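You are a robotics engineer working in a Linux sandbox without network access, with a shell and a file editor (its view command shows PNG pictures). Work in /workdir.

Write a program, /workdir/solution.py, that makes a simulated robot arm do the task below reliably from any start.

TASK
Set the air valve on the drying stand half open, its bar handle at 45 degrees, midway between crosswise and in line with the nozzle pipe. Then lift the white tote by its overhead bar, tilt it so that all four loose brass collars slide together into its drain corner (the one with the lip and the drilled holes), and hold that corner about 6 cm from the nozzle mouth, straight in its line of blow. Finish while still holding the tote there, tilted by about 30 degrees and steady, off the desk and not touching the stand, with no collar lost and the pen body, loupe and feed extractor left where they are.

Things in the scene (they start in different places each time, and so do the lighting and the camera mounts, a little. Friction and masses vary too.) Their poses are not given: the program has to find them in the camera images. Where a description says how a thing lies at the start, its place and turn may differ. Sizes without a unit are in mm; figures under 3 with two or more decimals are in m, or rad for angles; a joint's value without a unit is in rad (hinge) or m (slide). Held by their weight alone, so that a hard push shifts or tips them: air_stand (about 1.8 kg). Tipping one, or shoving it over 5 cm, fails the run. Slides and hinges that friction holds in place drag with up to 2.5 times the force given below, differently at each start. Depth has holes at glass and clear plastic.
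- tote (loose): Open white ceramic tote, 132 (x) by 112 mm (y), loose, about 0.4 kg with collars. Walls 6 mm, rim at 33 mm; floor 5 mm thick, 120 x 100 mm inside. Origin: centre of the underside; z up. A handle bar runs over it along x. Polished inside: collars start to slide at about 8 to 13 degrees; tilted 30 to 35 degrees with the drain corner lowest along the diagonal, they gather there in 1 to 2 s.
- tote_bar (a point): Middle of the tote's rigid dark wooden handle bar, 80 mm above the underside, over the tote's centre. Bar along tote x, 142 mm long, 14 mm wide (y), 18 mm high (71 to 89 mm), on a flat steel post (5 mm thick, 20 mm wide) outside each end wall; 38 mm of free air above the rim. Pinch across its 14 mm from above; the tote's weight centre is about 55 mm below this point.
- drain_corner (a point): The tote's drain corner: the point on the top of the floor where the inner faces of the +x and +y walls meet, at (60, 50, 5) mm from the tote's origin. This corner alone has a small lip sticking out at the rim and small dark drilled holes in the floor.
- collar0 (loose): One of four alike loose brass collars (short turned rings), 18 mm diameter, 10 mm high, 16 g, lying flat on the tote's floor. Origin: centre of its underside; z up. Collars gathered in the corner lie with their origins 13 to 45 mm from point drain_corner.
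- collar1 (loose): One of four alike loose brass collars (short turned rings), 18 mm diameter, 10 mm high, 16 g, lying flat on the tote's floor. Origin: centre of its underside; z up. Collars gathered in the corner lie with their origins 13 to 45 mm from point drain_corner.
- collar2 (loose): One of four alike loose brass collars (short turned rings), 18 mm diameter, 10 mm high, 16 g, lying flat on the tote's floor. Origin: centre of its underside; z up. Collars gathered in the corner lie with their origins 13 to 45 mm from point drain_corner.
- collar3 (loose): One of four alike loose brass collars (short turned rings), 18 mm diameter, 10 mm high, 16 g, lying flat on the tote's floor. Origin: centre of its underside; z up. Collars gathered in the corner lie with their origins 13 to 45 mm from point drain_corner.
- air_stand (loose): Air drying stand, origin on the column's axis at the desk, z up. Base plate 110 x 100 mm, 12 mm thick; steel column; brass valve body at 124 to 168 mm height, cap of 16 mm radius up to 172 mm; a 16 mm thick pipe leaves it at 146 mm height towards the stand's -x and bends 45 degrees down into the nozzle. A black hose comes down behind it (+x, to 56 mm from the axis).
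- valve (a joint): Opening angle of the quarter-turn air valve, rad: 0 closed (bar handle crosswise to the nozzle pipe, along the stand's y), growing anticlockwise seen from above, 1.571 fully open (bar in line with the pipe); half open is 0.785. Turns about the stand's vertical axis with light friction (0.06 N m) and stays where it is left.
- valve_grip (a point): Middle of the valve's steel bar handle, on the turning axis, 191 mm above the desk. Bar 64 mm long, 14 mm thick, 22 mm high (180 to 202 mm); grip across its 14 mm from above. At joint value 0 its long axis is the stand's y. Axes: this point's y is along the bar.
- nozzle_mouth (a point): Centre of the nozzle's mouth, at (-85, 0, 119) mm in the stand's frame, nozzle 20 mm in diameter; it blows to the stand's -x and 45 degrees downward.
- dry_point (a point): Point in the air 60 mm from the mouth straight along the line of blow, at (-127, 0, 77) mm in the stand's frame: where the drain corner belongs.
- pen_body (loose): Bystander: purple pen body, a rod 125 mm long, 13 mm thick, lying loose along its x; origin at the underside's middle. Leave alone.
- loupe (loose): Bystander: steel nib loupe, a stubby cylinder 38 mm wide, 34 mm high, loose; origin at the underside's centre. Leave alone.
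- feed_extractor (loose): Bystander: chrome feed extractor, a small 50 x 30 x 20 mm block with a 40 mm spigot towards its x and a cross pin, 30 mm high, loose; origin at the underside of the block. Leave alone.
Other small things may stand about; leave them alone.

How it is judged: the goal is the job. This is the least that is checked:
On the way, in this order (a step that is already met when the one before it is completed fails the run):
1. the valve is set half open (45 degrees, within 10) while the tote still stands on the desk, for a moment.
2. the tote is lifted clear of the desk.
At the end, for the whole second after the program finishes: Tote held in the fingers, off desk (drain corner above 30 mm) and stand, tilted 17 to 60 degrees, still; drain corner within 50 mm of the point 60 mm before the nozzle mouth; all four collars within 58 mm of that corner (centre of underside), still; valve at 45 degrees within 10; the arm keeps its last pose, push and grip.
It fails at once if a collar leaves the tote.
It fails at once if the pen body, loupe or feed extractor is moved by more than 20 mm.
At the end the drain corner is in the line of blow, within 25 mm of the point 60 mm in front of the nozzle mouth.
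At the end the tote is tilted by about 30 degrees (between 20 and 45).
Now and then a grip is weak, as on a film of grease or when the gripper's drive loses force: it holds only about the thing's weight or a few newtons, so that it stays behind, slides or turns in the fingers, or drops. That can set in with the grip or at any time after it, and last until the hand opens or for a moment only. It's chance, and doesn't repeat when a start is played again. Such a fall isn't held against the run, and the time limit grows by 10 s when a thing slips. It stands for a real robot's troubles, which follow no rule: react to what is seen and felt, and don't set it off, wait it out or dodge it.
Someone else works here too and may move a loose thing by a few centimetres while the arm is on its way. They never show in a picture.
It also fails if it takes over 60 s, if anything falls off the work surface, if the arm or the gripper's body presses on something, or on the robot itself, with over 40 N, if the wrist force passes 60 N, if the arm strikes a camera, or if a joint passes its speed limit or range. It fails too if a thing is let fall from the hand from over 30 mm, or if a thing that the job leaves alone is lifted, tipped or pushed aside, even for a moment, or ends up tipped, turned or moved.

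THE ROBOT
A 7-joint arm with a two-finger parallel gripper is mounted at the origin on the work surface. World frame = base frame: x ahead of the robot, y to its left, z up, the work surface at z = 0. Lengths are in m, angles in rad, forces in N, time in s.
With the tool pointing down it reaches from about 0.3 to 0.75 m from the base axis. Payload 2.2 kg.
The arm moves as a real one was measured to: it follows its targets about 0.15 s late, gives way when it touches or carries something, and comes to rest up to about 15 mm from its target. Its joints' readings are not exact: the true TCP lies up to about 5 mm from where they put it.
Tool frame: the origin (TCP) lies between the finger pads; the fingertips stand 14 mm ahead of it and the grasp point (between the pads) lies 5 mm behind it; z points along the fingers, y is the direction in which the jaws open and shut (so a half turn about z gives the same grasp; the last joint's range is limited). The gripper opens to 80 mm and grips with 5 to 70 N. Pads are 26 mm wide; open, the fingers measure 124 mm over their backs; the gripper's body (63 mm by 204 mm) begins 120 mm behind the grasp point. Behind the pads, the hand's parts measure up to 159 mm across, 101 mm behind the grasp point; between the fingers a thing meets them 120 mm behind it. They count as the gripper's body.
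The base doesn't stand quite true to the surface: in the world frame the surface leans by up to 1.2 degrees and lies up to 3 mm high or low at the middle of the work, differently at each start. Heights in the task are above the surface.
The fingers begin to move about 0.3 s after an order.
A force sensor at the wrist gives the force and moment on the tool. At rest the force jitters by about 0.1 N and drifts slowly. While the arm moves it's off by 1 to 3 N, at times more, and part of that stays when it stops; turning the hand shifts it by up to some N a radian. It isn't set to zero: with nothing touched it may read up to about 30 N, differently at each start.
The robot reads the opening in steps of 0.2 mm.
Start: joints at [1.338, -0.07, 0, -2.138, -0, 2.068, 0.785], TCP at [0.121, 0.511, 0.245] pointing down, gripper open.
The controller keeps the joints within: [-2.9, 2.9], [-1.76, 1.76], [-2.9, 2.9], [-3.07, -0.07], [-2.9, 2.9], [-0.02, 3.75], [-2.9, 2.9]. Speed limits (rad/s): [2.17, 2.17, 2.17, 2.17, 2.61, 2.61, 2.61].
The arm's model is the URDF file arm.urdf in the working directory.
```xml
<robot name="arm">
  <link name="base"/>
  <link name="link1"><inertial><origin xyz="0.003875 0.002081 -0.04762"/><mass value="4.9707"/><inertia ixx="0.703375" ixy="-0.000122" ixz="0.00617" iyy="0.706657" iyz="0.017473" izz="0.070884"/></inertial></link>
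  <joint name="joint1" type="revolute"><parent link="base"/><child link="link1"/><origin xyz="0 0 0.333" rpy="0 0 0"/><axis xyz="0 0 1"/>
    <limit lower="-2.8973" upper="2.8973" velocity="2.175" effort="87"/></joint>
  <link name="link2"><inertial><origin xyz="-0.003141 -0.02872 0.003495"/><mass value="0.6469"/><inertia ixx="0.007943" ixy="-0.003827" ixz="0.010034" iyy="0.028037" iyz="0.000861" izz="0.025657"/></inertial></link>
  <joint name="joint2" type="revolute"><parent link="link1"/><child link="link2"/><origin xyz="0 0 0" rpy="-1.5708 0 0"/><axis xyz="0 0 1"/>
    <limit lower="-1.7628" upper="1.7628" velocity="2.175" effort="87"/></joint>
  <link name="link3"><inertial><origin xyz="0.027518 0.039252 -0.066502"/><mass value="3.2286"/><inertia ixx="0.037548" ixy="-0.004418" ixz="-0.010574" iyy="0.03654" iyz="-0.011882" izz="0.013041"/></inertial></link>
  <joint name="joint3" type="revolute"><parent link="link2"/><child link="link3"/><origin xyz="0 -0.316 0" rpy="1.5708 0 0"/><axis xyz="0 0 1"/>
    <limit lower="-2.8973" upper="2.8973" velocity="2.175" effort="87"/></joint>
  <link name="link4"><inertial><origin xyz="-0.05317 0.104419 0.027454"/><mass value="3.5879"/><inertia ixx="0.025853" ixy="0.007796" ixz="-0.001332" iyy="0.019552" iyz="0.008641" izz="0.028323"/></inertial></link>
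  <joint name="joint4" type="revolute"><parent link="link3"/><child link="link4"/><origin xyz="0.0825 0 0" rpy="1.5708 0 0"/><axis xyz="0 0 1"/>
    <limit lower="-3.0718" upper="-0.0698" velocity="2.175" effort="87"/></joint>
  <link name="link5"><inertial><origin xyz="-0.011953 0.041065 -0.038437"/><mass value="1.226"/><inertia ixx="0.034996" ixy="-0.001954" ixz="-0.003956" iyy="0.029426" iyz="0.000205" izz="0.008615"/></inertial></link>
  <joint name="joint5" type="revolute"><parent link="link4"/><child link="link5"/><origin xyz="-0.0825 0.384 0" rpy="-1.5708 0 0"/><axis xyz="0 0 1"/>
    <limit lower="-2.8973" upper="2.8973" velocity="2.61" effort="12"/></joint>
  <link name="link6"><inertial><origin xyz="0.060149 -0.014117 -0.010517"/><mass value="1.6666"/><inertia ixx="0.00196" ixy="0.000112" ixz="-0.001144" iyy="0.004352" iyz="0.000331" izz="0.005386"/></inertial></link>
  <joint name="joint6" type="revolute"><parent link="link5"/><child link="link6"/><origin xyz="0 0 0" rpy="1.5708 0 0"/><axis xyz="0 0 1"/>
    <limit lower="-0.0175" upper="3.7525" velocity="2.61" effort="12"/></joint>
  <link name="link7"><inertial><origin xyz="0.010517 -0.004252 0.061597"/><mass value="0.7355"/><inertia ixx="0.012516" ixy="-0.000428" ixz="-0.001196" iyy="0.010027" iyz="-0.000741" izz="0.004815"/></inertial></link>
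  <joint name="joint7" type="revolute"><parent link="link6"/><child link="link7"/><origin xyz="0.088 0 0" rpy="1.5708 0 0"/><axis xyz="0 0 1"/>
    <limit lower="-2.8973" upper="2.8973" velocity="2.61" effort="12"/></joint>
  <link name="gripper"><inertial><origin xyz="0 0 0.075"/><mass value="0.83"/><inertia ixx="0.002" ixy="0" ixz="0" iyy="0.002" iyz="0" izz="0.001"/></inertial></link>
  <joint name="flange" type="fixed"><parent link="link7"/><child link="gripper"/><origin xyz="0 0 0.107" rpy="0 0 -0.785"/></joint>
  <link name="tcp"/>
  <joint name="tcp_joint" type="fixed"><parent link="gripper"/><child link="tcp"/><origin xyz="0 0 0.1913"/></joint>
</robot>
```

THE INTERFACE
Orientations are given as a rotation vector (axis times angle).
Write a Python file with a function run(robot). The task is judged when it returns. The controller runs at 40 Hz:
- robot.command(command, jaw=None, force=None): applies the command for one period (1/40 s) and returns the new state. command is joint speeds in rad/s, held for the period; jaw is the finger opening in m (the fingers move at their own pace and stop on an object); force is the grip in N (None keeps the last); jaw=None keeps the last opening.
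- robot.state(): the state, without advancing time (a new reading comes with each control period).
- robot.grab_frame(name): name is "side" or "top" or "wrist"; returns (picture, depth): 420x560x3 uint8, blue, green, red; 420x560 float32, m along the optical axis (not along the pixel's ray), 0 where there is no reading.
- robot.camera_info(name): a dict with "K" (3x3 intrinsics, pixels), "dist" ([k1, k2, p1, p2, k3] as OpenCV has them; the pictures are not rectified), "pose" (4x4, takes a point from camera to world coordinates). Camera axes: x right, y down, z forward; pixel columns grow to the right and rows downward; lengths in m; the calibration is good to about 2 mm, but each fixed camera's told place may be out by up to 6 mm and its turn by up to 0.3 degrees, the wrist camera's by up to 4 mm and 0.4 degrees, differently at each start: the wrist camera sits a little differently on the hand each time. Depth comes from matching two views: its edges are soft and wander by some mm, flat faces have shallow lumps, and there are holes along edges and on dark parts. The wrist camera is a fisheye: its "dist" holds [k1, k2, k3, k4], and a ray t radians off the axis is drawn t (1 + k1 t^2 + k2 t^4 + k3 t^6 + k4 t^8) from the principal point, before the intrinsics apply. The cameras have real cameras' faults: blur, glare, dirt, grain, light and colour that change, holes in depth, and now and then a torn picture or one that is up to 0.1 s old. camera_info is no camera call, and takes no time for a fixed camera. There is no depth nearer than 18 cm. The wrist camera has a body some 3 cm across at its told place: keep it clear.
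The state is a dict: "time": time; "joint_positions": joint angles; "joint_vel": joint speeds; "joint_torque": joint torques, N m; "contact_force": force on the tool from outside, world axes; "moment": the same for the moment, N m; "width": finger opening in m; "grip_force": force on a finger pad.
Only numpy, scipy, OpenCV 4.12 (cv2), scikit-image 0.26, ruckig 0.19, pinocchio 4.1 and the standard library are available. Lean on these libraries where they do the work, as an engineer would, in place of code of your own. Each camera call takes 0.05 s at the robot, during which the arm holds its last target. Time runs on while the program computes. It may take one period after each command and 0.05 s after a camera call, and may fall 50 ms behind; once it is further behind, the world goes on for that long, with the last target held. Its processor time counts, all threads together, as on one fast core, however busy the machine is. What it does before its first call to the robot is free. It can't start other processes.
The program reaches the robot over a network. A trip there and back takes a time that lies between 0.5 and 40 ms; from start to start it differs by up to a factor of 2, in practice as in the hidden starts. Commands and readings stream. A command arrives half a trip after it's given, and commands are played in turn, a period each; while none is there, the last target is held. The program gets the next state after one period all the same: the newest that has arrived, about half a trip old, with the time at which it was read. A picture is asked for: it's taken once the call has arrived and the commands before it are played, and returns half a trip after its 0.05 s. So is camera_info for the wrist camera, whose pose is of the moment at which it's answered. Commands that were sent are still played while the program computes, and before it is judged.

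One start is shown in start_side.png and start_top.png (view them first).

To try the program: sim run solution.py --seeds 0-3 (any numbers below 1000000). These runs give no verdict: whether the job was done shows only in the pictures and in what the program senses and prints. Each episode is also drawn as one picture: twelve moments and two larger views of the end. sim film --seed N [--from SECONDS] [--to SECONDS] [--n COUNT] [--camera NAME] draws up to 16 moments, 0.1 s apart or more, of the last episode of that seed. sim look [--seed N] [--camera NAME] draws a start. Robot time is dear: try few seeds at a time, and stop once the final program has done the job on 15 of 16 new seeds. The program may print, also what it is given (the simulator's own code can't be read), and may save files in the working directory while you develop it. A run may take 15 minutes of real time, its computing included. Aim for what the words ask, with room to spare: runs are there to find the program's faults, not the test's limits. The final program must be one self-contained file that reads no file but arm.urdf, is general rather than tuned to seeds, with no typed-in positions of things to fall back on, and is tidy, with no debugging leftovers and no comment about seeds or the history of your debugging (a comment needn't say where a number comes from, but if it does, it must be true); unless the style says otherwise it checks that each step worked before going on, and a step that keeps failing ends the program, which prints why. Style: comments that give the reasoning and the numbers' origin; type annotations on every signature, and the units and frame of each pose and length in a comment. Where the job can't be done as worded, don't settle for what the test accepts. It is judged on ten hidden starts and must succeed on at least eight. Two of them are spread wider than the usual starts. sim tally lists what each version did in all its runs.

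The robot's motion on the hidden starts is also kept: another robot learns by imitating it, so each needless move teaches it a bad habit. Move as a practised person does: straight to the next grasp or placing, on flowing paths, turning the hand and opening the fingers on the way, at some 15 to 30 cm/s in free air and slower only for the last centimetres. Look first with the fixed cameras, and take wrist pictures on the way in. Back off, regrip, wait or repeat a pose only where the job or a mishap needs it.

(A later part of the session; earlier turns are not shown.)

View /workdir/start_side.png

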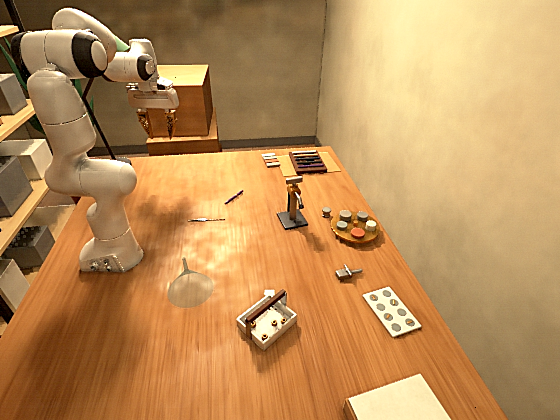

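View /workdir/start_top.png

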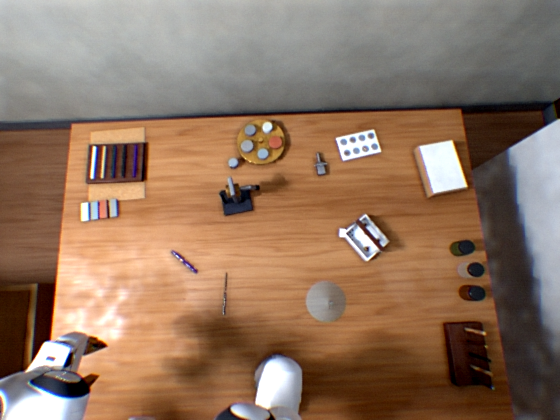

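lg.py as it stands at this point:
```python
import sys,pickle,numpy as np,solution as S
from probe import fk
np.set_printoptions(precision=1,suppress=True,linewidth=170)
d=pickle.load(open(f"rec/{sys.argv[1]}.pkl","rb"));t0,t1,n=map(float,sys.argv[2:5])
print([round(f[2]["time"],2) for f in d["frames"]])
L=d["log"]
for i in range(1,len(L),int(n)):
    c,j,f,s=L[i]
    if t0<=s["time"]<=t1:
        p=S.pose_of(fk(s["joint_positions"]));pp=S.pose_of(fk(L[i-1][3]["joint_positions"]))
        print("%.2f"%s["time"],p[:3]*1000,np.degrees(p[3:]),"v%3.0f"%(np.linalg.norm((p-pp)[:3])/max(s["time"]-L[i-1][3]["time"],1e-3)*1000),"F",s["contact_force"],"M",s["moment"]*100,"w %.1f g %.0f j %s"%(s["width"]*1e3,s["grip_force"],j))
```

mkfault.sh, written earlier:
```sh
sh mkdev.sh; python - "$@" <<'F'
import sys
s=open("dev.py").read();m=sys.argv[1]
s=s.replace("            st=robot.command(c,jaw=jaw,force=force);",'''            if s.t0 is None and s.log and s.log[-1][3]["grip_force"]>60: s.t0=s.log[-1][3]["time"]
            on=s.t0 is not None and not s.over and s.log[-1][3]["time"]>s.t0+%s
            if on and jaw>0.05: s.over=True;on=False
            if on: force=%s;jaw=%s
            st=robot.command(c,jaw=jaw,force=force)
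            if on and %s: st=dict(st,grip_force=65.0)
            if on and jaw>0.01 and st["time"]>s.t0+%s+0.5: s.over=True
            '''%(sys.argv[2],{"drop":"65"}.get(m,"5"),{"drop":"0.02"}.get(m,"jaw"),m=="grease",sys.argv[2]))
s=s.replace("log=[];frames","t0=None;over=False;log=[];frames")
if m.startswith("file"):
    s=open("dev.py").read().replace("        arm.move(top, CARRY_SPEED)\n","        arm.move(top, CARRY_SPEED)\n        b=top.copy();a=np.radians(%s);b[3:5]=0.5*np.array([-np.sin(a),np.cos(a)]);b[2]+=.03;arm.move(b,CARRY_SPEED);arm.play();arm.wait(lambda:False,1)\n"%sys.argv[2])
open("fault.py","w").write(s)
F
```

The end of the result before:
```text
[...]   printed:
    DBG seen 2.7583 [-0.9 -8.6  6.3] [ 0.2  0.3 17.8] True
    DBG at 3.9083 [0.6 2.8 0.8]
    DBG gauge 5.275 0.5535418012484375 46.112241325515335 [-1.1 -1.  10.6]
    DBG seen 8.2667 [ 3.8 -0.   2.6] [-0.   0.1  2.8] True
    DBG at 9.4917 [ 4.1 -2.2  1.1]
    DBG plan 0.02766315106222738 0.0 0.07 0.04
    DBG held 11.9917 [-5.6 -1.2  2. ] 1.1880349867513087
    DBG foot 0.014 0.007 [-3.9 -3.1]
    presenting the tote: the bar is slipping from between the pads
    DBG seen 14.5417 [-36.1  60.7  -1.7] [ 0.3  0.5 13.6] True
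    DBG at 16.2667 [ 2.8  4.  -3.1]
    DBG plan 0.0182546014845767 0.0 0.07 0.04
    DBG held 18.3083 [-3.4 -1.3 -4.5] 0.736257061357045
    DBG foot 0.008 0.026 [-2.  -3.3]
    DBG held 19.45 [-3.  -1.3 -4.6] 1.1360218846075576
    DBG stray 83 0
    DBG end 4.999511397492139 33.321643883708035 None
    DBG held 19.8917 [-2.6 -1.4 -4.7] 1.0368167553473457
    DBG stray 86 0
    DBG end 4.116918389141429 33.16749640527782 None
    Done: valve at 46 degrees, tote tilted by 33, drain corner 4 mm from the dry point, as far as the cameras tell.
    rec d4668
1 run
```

```bash
cd /workdir; python lg.py 75e9c 9.6 12.4 2; sim film --seed 26 --from 11.8 --to 17.5 --n 16
```

```text
[0.0, 2.62, 5.28, 8.43, 12.13, 15.97, 17.16, 17.59]
9.63 [ 522.4 -209.8   75.3] [-0.4  0.1 28.7] v 20 F [-2.2 -5.  -9. ] M [-37.9  16.9   5.5] w 35.1 g 0 j 0.0
9.68 [ 522.9 -210.    75.7] [-0.4  0.  28.6] v 11 F [-2.3 -4.6 -9.1] M [-35.2  16.5   3.5] w 30.1 g 0 j 0.0
9.73 [ 523.1 -210.1   75.9] [-0.5  0.  28.4] v  4 F [-2.5 -4.8 -9. ] M [-35.7  17.4   3.9] w 25.3 g 0 j 0.0
9.78 [ 523.2 -210.1   75.8] [-0.4  0.  28.3] v  2 F [-2.5 -5.  -9.1] M [-36.6  17.7   3.5] w 20.2 g 0 j 0.0
9.83 [ 523.1 -210.1   75.6] [-0.4  0.  28.3] v  6 F [-2.4 -4.7 -9.1] M [-34.8  17.9   2.8] w 15.2 g 0 j 0.0
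9.88 [ 523.1 -210.1   75.5] [-0.4  0.  28.2] v  2 F [-2.6 -5.  -8.3] M [-43.5  32.1   1. ] w 11.4 g 65 j 0.0
9.93 [ 523.2 -210.1   75.5] [-0.4  0.  28.1] v  0 F [-3.  -4.6 -8.2] M [-32.4  39.    5.3] w 11.4 g 65 j 0.0
9.98 [ 523.1 -210.1   75.5] [-0.4  0.  28.1] v  0 F [-3.  -4.6 -8.2] M [-29.1  39.    5.5] w 11.4 g 65 j 0.0
10.03 [ 523.2 -210.1   75.5] [-0.4  0.  28.1] v  0 F [-2.7 -4.7 -8.6] M [-30.9  29.    3.5] w 10.4 g 66 j 0.0
10.08 [ 523.1 -210.1   75.5] [-0.4  0.  28.1] v  0 F [-2.6 -4.3 -8.6] M [-25.7  29.1   4.3] w 12.3 g 16 j 0.0
10.13 [ 523.2 -210.2   75.5] [-0.4  0.  28.1] v  2 F [-2.9 -4.1 -8.8] M [-23.2  37.7   3.4] w 12.8 g 12 j 0.0
10.18 [ 523.3 -210.2   75.6] [-0.4  0.  28.1] v  6 F [ -2.9  -4.2 -10.3] M [-24.   34.5   3.3] w 12.8 g 12 j 0.0
10.23 [ 523.7 -210.4   75.9] [-0.5 -0.  28.1] v 11 F [ -2.5  -4.1 -10.5] M [-25.7  32.5   2.7] w 12.8 g 12 j 0.0
10.28 [ 524.1 -210.5   76.2] [-0.5 -0.  28.1] v 11 F [ -2.6  -4.7 -10.3] M [-26.7  31.    3. ] w 12.8 g 12 j 0.0
10.33 [ 524.4 -210.6   76.5] [-0.5 -0.1 28.1] v  7 F [ -2.8  -4.8 -10.1] M [-25.5  31.7   2.4] w 12.8 g 12 j 0.0
10.38 [ 524.6 -210.7   76.6] [-0.6 -0.1 28.1] v  4 F [ -2.5  -4.7 -10.5] M [-26.9  32.5   2. ] w 12.8 g 12 j 0.0
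10.43 [ 524.6 -210.7   76.7] [-0.6 -0.1 28.1] v  2 F [ -2.6  -4.6 -10.5] M [-27.3  32.1   2.5] w 12.8 g 12 j 0.0
10.48 [ 524.6 -210.7   76.7] [-0.6 -0.1 28.1] v  0 F [ -2.5  -4.6 -10.5] M [-27.5  29.6   3.3] w 12.8 g 12 j 0.0
10.53 [ 524.6 -210.8   76.6] [-0.6 -0.1 28.1] v  3 F [-2.6 -4.4 -9. ] M [-13.5  25.9   3.6] w 12.8 g 12 j 0.0
10.58 [ 524.6 -210.7   76.5] [-0.5 -0.1 28.1] v  2 F [-2.2 -4.3 -8.1] M [-14.9  20.5   2.1] w 12.8 g 12 j 0.0
10.63 [ 524.4 -210.7   76.2] [-0.5 -0.1 28.1] v  7 F [-1.8 -4.5 -8.2] M [-31.9   5.7   2.7] w 12.8 g 12 j 0.0
10.68 [ 524.3 -210.8   75.8] [-0.5 -0.  28.1] v 11 F [-1.7 -4.3 -8.3] M [-29.3   5.7   4.2] w 12.8 g 12 j 0.08
10.73 [ 524.  -211.    75.2] [-0.5  0.  28. ] v 14 F [-1.7 -4.7 -8. ] M [-28.8   5.8   2.2] w 12.8 g 12 j 0.08
10.78 [ 523.8 -211.1   74.5] [-0.4  0.1 28. ] v 15 F [-1.9 -4.7 -7.9] M [-26.4   8.9   3.4] w 12.8 g 12 j 0.08
10.83 [ 523.5 -211.2   73.8] [-0.4  0.1 28. ] v 15 F [-2.2 -4.3 -7.9] M [-25.8   9.7   3.1] w 12.8 g 12 j 0.08
10.88 [ 523.3 -211.4   73.1] [-0.3  0.1 28. ] v 15 F [-2.4 -4.6 -7.9] M [-28.5   8.4   3.7] w 12.8 g 12 j 0.08
10.93 [ 523.  -211.5   72.5] [-0.3  0.2 28. ] v 14 F [-2.  -4.9 -8.3] M [-26.2  13.4   2. ] w 12.8 g 12 j 0.08
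10.98 [ 522.9 -211.6   71.8] [-0.2  0.2 27.9] v 13 F [-2.3 -4.2 -6.3] M [-15.5  14.8   2.8] w 13.3 g 7 j 0.08
11.03 [ 522.9 -211.6   71.5] [-0.2  0.2 27.9] v  8 F [-2.4 -4.4 -9.1] M [-30.9  20.    3.8] w 16.3 g 0 j 0.08
11.08 [ 522.6 -211.7   70.8] [-0.2  0.3 27.9] v 16 F [-2.2 -4.3 -8.9] M [-32.3  17.1   3.1] w 20.6 g 0 j 0.08
11.13 [ 522.2 -211.7   70.1] [-0.1  0.3 27.9] v 17 F [-2.1 -4.5 -9.3] M [-34.8  19.3   3.7] w 25.3 g 0 j 0.08
11.18 [ 521.9 -211.8   69.4] [-0.1  0.4 27.9] v 13 F [-2.6 -4.6 -9.4] M [-35.   17.5   2.9] w 30.1 g 0 j 0.08
11.23 [ 521.9 -211.8   69.1] [-0.   0.4 27.9] v  5 F [-2.4 -4.8 -9.5] M [-35.   18.5   3.5] w 35.1 g 0 j 0.08
11.28 [ 522.3 -211.8   69.2] [-0.   0.4 27.9] v 11 F [-2.4 -4.8 -9.5] M [-33.2  22.4   2.6] w 40.1 g 0 j 0.08
11.33 [ 523.3 -212.1   70. ] [-0.1  0.3 27.9] v 32 F [-2.9 -4.6 -9.6] M [-33.3  25.5   3.4] w 45.2 g 0 j 0.08
11.38 [ 525.2 -212.7   71.5] [-0.3  0.1 27.9] v 57 F [-2.4 -4.3 -9.7] M [-34.   25.4   3.3] w 50.2 g 0 j 0.08
11.43 [ 527.7 -213.6   73.9] [-0.5 -0.  27.9] v 75 F [ -1.9  -4.8 -10.7] M [-35.8  19.1   4.4] w 55.2 g 0 j 0.08
11.48 [ 529.9 -214.4   77.7] [-0.6 -0.1 27.9] v 95 F [ -1.4  -5.  -10.8] M [-35.8  16.7   3.3] w 60.2 g 0 j 0.08
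11.53 [ 531.6 -215.1   83.2] [-0.6 -0.2 27.9] v123 F [ -1.9  -5.2 -11.4] M [-36.9  17.5   3.2] w 65.2 g 0 j 0.08
11.58 [ 532.9 -215.5   90.1] [-0.6 -0.3 27.9] v146 F [ -1.6  -4.8 -10.8] M [-39.2  14.    2.7] w 70.1 g 0 j 0.08
11.63 [ 533.6 -215.7   97.7] [-0.6 -0.3 27.9] v155 F [-2.2 -5.2 -9.4] M [-38.7  14.5   2.6] w 75.1 g 0 j 0.08
11.68 [ 533.6 -215.7  105.1] [-0.6 -0.4 27.9] v144 F [-1.4 -4.9 -8.3] M [-37.6  14.7   2. ] w 78.4 g 0 j 0.08
11.73 [ 532.9 -215.4  111.3] [-0.6 -0.4 27.9] v118 F [-2.  -4.7 -8.7] M [-36.   16.    3.8] w 79.4 g 0 j 0.08
11.78 [ 531.7 -215.1  115.8] [-0.5 -0.3 27.8] v 86 F [-1.7 -4.6 -8.1] M [-34.2  17.2   2.9] w 79.8 g 0 j 0.08
11.83 [ 530.1 -215.2  118.5] [-0.4 -0.3 27.8] v 56 F [-1.3 -4.9 -8. ] M [-32.6  15.    2.5] w 79.9 g 0 j 0.08
11.88 [ 528.  -215.6  119.4] [-0.2 -0.1 27.6] v 48 F [-1.7 -4.8 -7.9] M [-33.2  14.6   3.3] w 79.9 g 0 j 0.08
11.93 [ 525.3 -216.4  119. ] [-0.1 -0.  27.5] v 61 F [-2.3 -4.3 -8.5] M [-32.1  16.3   3.4] w 79.9 g 0 j 0.08
11.98 [ 522.2 -217.6  117.8] [ 0.1  0.1 27.4] v 73 F [-2.5 -5.1 -9. ] M [-33.9  14.5   2.9] w 79.9 g 0 j 0.08
12.03 [ 518.9 -219.   116.5] [ 0.3  0.3 27.4] v 77 F [-2.3 -4.7 -9. ] M [-35.4  18.    3.9] w 79.9 g 0 j 0.08
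12.08 [ 515.8 -220.5  115.4] [ 0.4  0.4 27.3] v 68 F [-2.4 -5.2 -9.7] M [-39.7  19.3   2.7] w 79.9 g 0 j 0.08
12.13 [ 513.3 -221.6  115. ] [ 0.5  0.4 27.3] v 53 F [-2.4 -5.  -9.4] M [-40.3  20.    2.4] w 79.9 g 0 j 0.08
12.27 [ 509.5 -222.4  116. ] [ 0.6  0.5 27.3] v 24 F [-2.4 -5.1 -9.7] M [-41.1  19.7   4. ] w 79.9 g 0 j 0.08
12.32 [ 508.8 -222.1  116.8] [ 0.5  0.4 27.4] v 22 F [-2.3 -5.  -9.4] M [-35.5  16.    3.4] w 79.9 g 0 j 0.08
12.37 [ 508.3 -221.8  117.6] [ 0.5  0.4 27.4] v 18 F [-2.4 -5.  -9.4] M [-38.1  17.    3.4] w 79.9 g 0 j 0.08
picture: /workdir/pics/part_0_26.png
```

View /workdir/pics/part_0_26.png

```bash
cd /workdir; python lg.py d4668 11.8 18.4 4; sed -i 's/s.log\[-1\]\[3\]\["grip_force"\]>60:/force>60 and s.log[-1][3]["grip_force"]>60:/' mkfault.sh; sed -i 's/if on and %s: st=/if on and %s and st["width"]>0.005: st=/' mkfault.sh
sh mkfault.sh weak 1.6; sim run fault.py --seeds 21 | grep -v drawn; sh mkfault.sh grease 0.6; sim run fault.py --seeds 23 | grep -v drawn
```

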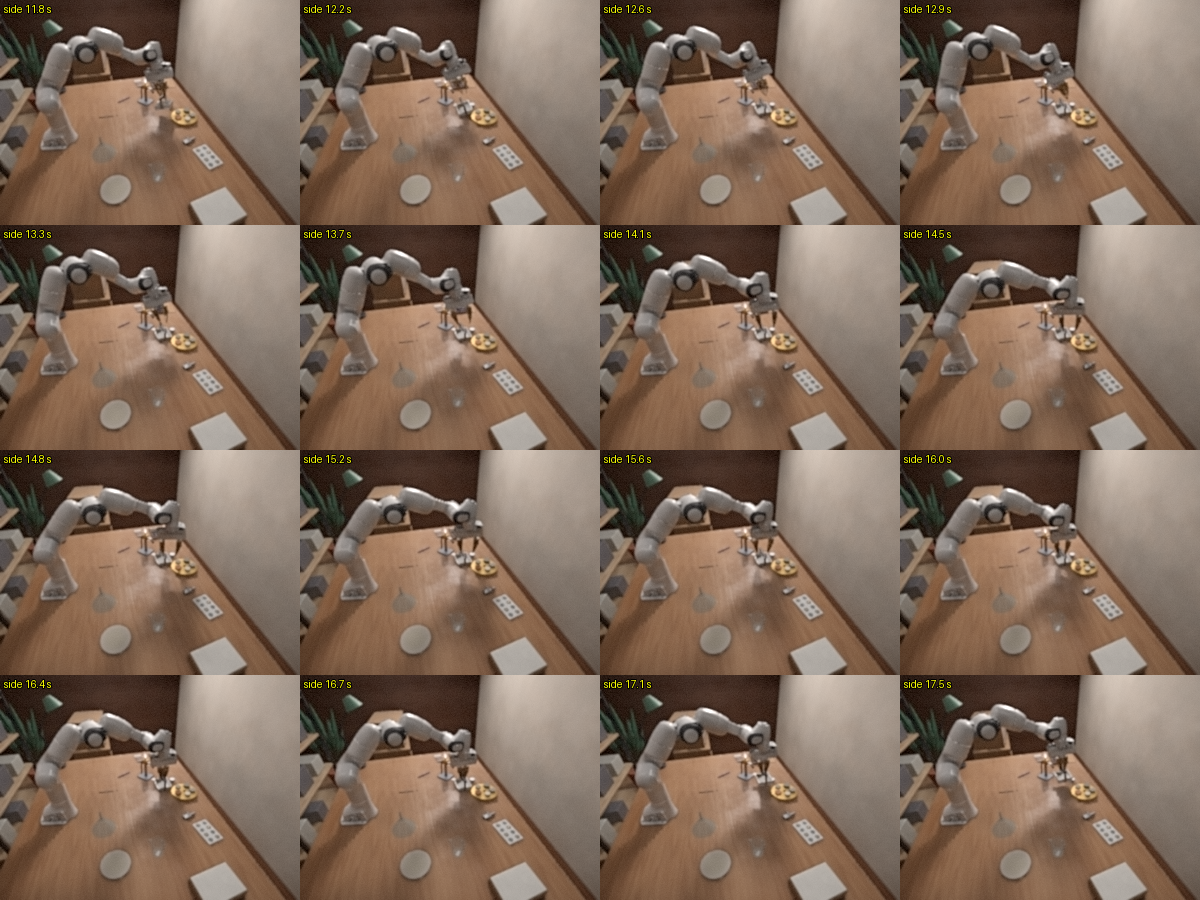

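```text
[0.0, 2.67, 5.18, 8.18, 11.89, 14.44, 18.22, 19.36, 19.8]
11.89 [705.9 110.6 165.7] [-16.6  18.5  67.1] v193 F [ 2.8 -0.8 -4.6] M [133.8  42.5  12. ] w 11.4 g 65 j 0.02
12.09 [719.1 139.5 168.4] [-19.1  21.1  77.5] v 87 F [ 2.7  0.4 -2.6] M [118.8  52.4  20.2] w 19.5 g 0 j 0.0
12.19 [722.8 141.5 169.6] [-19.5  21.9  79.8] v 45 F [ 3.1 -0.4 -2.7] M [102.8  58.2  12.9] w 19.9 g 0 j 0.0
12.29 [726.8 138.6 170.2] [-19.9  22.5  81.2] v 51 F [ 3.  -1.5 -2.7] M [93.9 56.4 10. ] w 20.1 g 0 j 0.0
12.39 [728.9 134.7 170.6] [-20.1  22.9  82. ] v 41 F [ 3.  -1.5 -3.2] M [97.7 57.5 10.6] w 20.1 g 0 j 0.0
12.49 [728.5 129.3 171.2] [-20.2  23.1  82.5] v 73 F [ 3.1 -0.9 -3. ] M [109.4  61.3  11.5] w 15.2 g 0 j 0.0
12.59 [727.2 116.9 172.6] [-19.9  23.3  82.8] v161 F [ 2.7 -0.7 -1.5] M [110.3  60.3  16.8] w 5.9 g 0 j 0.0
12.69 [724.6  96.1 172.4] [-18.9  22.8  82.8] v236 F [ 1.8 -1.6 -2.6] M [104.6  57.6  12.1] w 0.7 g 0 j 0.08
12.79 [721.5  73.9 171.7] [-17.8  21.6  82.8] v190 F [ 3.5 -4.4 -2.2] M [56.5 55.9 -0.7] w 0.5 g 0 j 0.08
12.89 [719.2  66.5 171.9] [-17.5  20.7  82.8] v 32 F [ 3.3 -4.2 -2.5] M [57.  49.1  1.3] w 0.5 g 0 j 0.08
12.99 [714.1  73.9 170.3] [-17.1  19.7  82.9] v118 F [ 3.  -1.6 -2.6] M [82.  53.7  6.9] w 3.3 g 0 j 0.08
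13.09 [708.8  83.4 168.3] [-16.6  18.8  83. ] v 97 F [ 2.8 -1.2 -2.4] M [89.1 57.8 10.2] w 12.1 g 0 j 0.08
13.19 [705.3  88.6 167.3] [-16.2  18.2  83. ] v 43 F [ 3.  -0.6 -2.7] M [85.5 56.7  9. ] w 22.0 g 0 j 0.08
13.29 [703.8  89.8 167.1] [-16.1  17.9  82.7] v 12 F [ 3.  -1.8 -2.8] M [74.  51.9  7.5] w 32.0 g 0 j 0.08
13.39 [703.4  90.2 167. ] [-16.   17.7  82.5] v  5 F [ 3.1 -1.4 -2.3] M [78.8 47.8  9.9] w 41.9 g 0 j 0.08
13.49 [702.7  89.  166.2] [-15.8  17.2  81.9] v 27 F [ 3.  -0.4 -2.2] M [81.1 48.7 10.8] w 51.9 g 0 j 0.08
13.59 [701.9  84.7 164.8] [-15.1  16.1  80.9] v 55 F [ 2.4 -0.6 -2.6] M [78.9 52.6  7.9] w 61.9 g 0 j 0.08
13.69 [703.4  78.4 163.4] [-14.   14.4  80.2] v 74 F [ 2.1 -1.9 -2.7] M [66.9 47.9  8.4] w 72.0 g 0 j 0.08
13.79 [708.   72.4 160. ] [-12.8  12.4  79.6] v 88 F [ 3.1 -2.  -2.3] M [54.2 43.7  6.4] w 78.9 g 0 j 0.08
13.89 [714.2  68.4 154. ] [-11.5  10.3  79.2] v 98 F [ 3.6 -1.9 -2.5] M [50.7 33.5  9. ] w 79.9 g 0 j 0.08
13.99 [719.4  65.2 146.9] [-10.    8.4  78.7] v 91 F [ 2.6 -1.  -2.5] M [44.4 31.1  9.4] w 79.9 g 0 j 0.08
14.09 [723.7  62.5 140.3] [-8.2  6.7 78.3] v 78 F [ 2.2 -1.3 -2.8] M [38.5 24.6 10.9] w 79.9 g 0 j 0.08
14.19 [727.5  59.8 134.8] [-6.3  5.  77.8] v 70 F [ 2.9 -1.  -2.6] M [32.  19.3  9.6] w 79.9 g 0 j 0.08
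14.29 [731.   56.9 129.7] [-4.3  3.3 77.4] v 68 F [ 3.1 -1.  -3.7] M [24.3 13.8  9.5] w 79.9 g 0 j 0.08
14.39 [734.5  54.1 124.7] [-2.6  1.7 77. ] v 64 F [ 3.5 -1.8 -2.3] M [13.3  7.1  8.5] w 79.9 g 0 j 0.08
14.59 [740.4  55.1 118.5] [-0.4 -0.2 76.8] v 39 F [ 3.  -1.9 -2.5] M [3.2 0.1 9.5] w 79.9 g 0 j 0.08
14.69 [742.1  58.3 118.4] [ 0.  -0.5 76.9] v 33 F [ 2.8 -1.3 -2.9] M [10.8 -3.4 10.4] w 79.9 g 0 j 0.08
14.79 [742.5  60.7 119.3] [ 0.3 -0.6 77.1] v 24 F [ 2.9 -1.7 -2.6] M [ 5.1 -2.6  9.5] w 79.9 g 0 j 0.08
14.89 [741.8  63.6 120.4] [ 0.5 -0.7 77.7] v 41 F [ 2.3 -2.5 -2.7] M [-0.5  1.1  7.7] w 79.9 g 0 j 0.08
14.99 [740.2  70.2 120.3] [ 0.8 -0.8 79. ] v 86 F [ 3.  -2.7 -2.8] M [-6.6 -1.1  8.5] w 79.9 g 0 j 0.08
15.09 [738.2  81.3 119.6] [ 0.9 -0.8 80.8] v126 F [ 3.3 -2.  -2.7] M [ 1.9 -4.2  9.5] w 79.9 g 0 j 0.08
15.19 [734.8  94.2 117.4] [ 1.2 -0.8 83. ] v137 F [ 2.6 -0.9 -2. ] M [ 5.6 -6.1  9.2] w 79.9 g 0 j 0.08
15.29 [730.2 106.3 114.7] [ 1.5 -0.7 85.2] v129 F [ 3.  -1.6 -3.3] M [ 5.9 -8.5  8.1] w 79.9 g 0 j 0.08
15.39 [723.9 117.3 111.6] [ 2.  -0.6 87.4] v134 F [ 3.6 -1.6 -1.8] M [ 3.9 -9.7  8.3] w 79.9 g 0 j 0.0
15.49 [716.3 127.8 106.1] [ 2.7 -0.5 89.2] v143 F [ 3.1 -0.9 -0.8] M [ 9.1 -2.9  9.4] w 79.9 g 0 j 0.0
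15.59 [710.4 136.3  97.9] [ 3.1 -0.5 90.3] v123 F [ 2.6 -1.  -2.5] M [14.4 -8.   7.5] w 79.9 g 0 j 0.0
15.69 [706.5 140.9  89.5] [ 3.2 -0.5 90.8] v 95 F [ 2.5 -0.9 -2. ] M [11.3 -7.5  6.8] w 79.9 g 0 j 0.0
15.79 [704.7 143.3  81.6] [ 3.1 -0.5 91. ] v 79 F [ 2.3 -1.9 -3. ] M [ 6.4 -7.1  5.6] w 73.0 g 0 j 0.0
15.89 [704.7 144.9  75.4] [ 3.  -0.6 91.1] v 52 F [ 2.5 -1.1 -3.4] M [ 5.8 -8.3  8.1] w 63.5 g 0 j 0.0
15.99 [706.  145.4  72.6] [ 2.6 -0.6 91.1] v 24 F [ 2.5 -0.7 -3.1] M [ 6.5 -3.2  6.4] w 53.5 g 0 j 0.0
16.09 [708.8 144.8  71.8] [ 2.  -0.6 91.1] v 32 F [ 2.7 -1.8 -2.6] M [ 5.3 -5.9  7.7] w 43.6 g 0 j 0.0
16.19 [711.5 144.   70.9] [ 1.4 -0.5 91. ] v 28 F [ 2.7 -1.6 -2.7] M [ 4.9 -5.6  7.3] w 33.6 g 0 j 0.0
16.29 [713.5 143.4  69.7] [ 0.9 -0.3 91. ] v 21 F [ 2.6 -1.6 -2.2] M [ 4.6 -4.6  7.2] w 23.5 g 0 j 0.0
16.39 [714.6 143.   68.9] [ 0.5 -0.1 91.1] v 10 F [ 1.3 -1.3 -2.6] M [ 6.7 36.3  7.9] w 13.5 g 4 j 0.0
16.49 [714.7 142.9  68.9] [ 0.4 -0.  91.2] v  0 F [ 3.1 -0.9 -3.4] M [15.1 -5.2  6.8] w 11.4 g 65 j 0.0
16.59 [714.7 142.9  68.9] [ 0.3  0.1 91.2] v  3 F [ 3.2 -0.8 -3.7] M [24.7 -6.5  6. ] w 11.4 g 65 j 0.0
16.69 [714.1 142.2  69.3] [ 0.3  0.2 91.2] v 14 F [ 2.6 -0.8 -5.7] M [12.6  2.1  6.5] w 11.4 g 65 j 0.0
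16.79 [714.6 141.   72.3] [ 0.1  0.4 91.3] v 52 F [ 1.9 -1.4 -7.5] M [-0.2  9.6  7.9] w 11.4 g 65 j 0.0
16.89 [717.9 141.1  82. ] [-0.7  0.4 91.3] v134 F [ 1.7 -1.5 -7.5] M [2.1 2.7 6.8] w 11.4 g 65 j 0.0
16.99 [720.6 141.5  98.8] [-1.4  0.3 91.3] v188 F [ 3.1 -2.1 -6. ] M [ 6.4 -3.3  6.7] w 11.4 g 65 j 0.0
17.09 [719.9 141.5 118.8] [-1.7  0.3 91.3] v200 F [ 3.5 -1.1 -5.3] M [4.5 7.4 6.1] w 11.4 g 65 j 0.0
17.19 [718.6 141.7 136.1] [-2.   0.5 91.4] v151 F [ 3.  -2.1 -4.2] M [ 4.2 16.   7.4] w 11.4 g 65 j 0.0
17.29 [718.5 142.5 145.8] [-2.5  1.3 91.4] v 63 F [ 4.2 -2.2 -4.5] M [ 9.6 -5.7  7.8] w 11.4 g 65 j 0.0
17.39 [716.1 143.6 147.3] [-2.8  2.8 91.1] v 37 F [ 4.  -2.1 -5.1] M [17.2  9.9  7.2] w 11.4 g 65 j 0.0
17.49 [713.1 144.8 146. ] [-3.2  4.9 90.7] v 25 F [ 2.4 -1.6 -6.5] M [30.3 31.3  5.2] w 11.4 g 65 j 0.0
17.59 [713.3 146.2 146.4] [-4.5  7.1 90.2] v 20 F [ 2.5 -1.4 -6.5] M [46.5 29.9  7.5] w 11.4 g 65 j 0.0
17.69 [714.7 146.6 149.1] [-6.3  9.3 89.6] v 36 F [ 2.9 -1.6 -6.6] M [57.5 35.7  6.8] w 11.4 g 65 j 0.0
17.79 [716.2 146.2 152.7] [-8.2 11.4 89. ] v 40 F [ 3.2 -1.7 -6.1] M [68.3 44.4  7.1] w 11.4 g 65 j 0.0
17.89 [717.3 145.6 156.2] [-10.1  13.5  88.4] v 35 F [ 3.1 -2.  -6.4] M [78.5 52.8  7.2] w 11.4 g 65 j 0.0
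17.99 [718.3 145.3 159.1] [-12.1  15.5  87.8] v 29 F [ 2.7 -1.7 -6.5] M [89.  65.5  7.1] w 11.4 g 65 j 0.0
18.09 [719.2 145.4 161.6] [-14.   17.5  87.2] v 26 F [ 3.1 -1.5 -5.7] M [101.5  73.8   8.2] w 11.4 g 65 j 0.0
18.19 [720.3 145.7 164. ] [-15.9  19.4  86.7] v 27 F [ 2.8 -1.5 -6.5] M [114.5  84.7   7.2] w 11.4 g 65 j 0.0
18.38 [722.8 146.7 168.5] [-19.4  22.7  85.8] v 22 F [ 3.1 -0.8 -6.1] M [134.9  94.5   9.8] w 11.4 g 65 j 0.0
seed 21: ran (28.81 s, 0.07 s of it while the program computed)
  peaks (forces smoothed over 0.04 s; joint_speed as a share of its limit): {'wrist_N': 12.6, 'joint_speed': 0.42}
  printed:
    DBG seen 2.6083 [ -2.6 -10.8  -3.5] [-0.7  0.1 -6. ] True
    DBG at 3.8583 [ 1.9  0.9 -1.8]
    DBG gauge 5.475 -0.6749773708495405 47.30931505230274 [-2.  -1.7  9.7]
    DBG seen 8.8167 [-10.   -9.8   4.2] [-0.6 -0.   4.4] True
    DBG at 10.0167 [3.9 1.2 1.7]
    DBG plan 0.027443090457388124 0.0 0.07 0.04
    presenting the tote: the grip has gone weak
    DBG seen 15.5167 [ 1.1  2.2 -1.8] [-0.5  0.3  0.3] True
    DBG at 16.7667 [-0.3  0.7  1.6]
    DBG plan 0.027443090457388124 0.0 0.07 0.04
    DBG held 18.7917 [-1.2  0.9  1.5] 0.5831216099385655
    DBG foot 0.023 0.033 [-6.9  2.8]
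    DBG held 19.9583 [-1.   0.6  1.5] 0.2603209736489587
    DBG stray 149 39
    DBG end 5.123099719445327 32.57932204253416 y
    DBG held 20.4 [-2.   0.4  1.6] 0.28724728599708715
    DBG stray 159 37
    DBG end 4.38825855917695 32.54153770577432 y
    the collars lie in a file
    DBG held 27.0417 [-2.9 -0.   1.6] 0.9187939595006415
    DBG stray 113 0
    DBG end 2.780375116135756 32.307173774701205 None
    DBG held 27.4917 [-2.7 -0.2  1.5] 1.136788419213389
    DBG stray 108 0
    DBG end 1.2183647928629457 32.181089913553194 None
    Done: valve at 47 degrees, tote tilted by 32, drain corner 1 mm from the dry point, as far as the cameras tell.
    rec eeab3
1 run
seed 23: ran (14.66 s, 0.06 s of it while the program computed)
  peaks (forces smoothed over 0.04 s; joint_speed as a share of its limit): {'wrist_N': 13.16, 'joint_speed': 0.37}; upsets: ['air_stand was moved 27 mm at 2.1 s']
  printed:
    DBG seen 2.8583 [16.5 19.5  2.2] [-0.2  0.6 15.1] True
    DBG at 4.2833 [1.1 0.9 1.2]
    DBG gauge 5.6333 -0.2500324123399421 46.670864760957535 [-1.9 -0.1 12.8]
    DBG seen 8.3917 [-4.9 -0.1  1.8] [-0.3  0.3  1.9] True
    DBG at 9.5667 [ 2.9 -1.5  2.1]
    DBG plan 0.027396990340439645 0.0 0.07 0.04
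    DBG held 11.7 [-6.4 -0.8  5.6] 1.8280881898628758
    DBG foot 0.023 0.033 [-5.  -0.3]
    DBG held 12.9083 [-3.8 -0.1  5.7] 2.6935304768814277
    DBG stray 171 6
    DBG end 4.594607031081356 30.629695274472574 None
    DBG held 13.3417 [-3.8 -0.5  5.7] 2.661152369941978
    DBG stray 165 1
    DBG end 3.7451275484858324 31.314049311234957 None
    Done: valve at 47 degrees, tote tilted by 31, drain corner 4 mm from the dry point, as far as the cameras tell.
    rec 728c6
1 run
```

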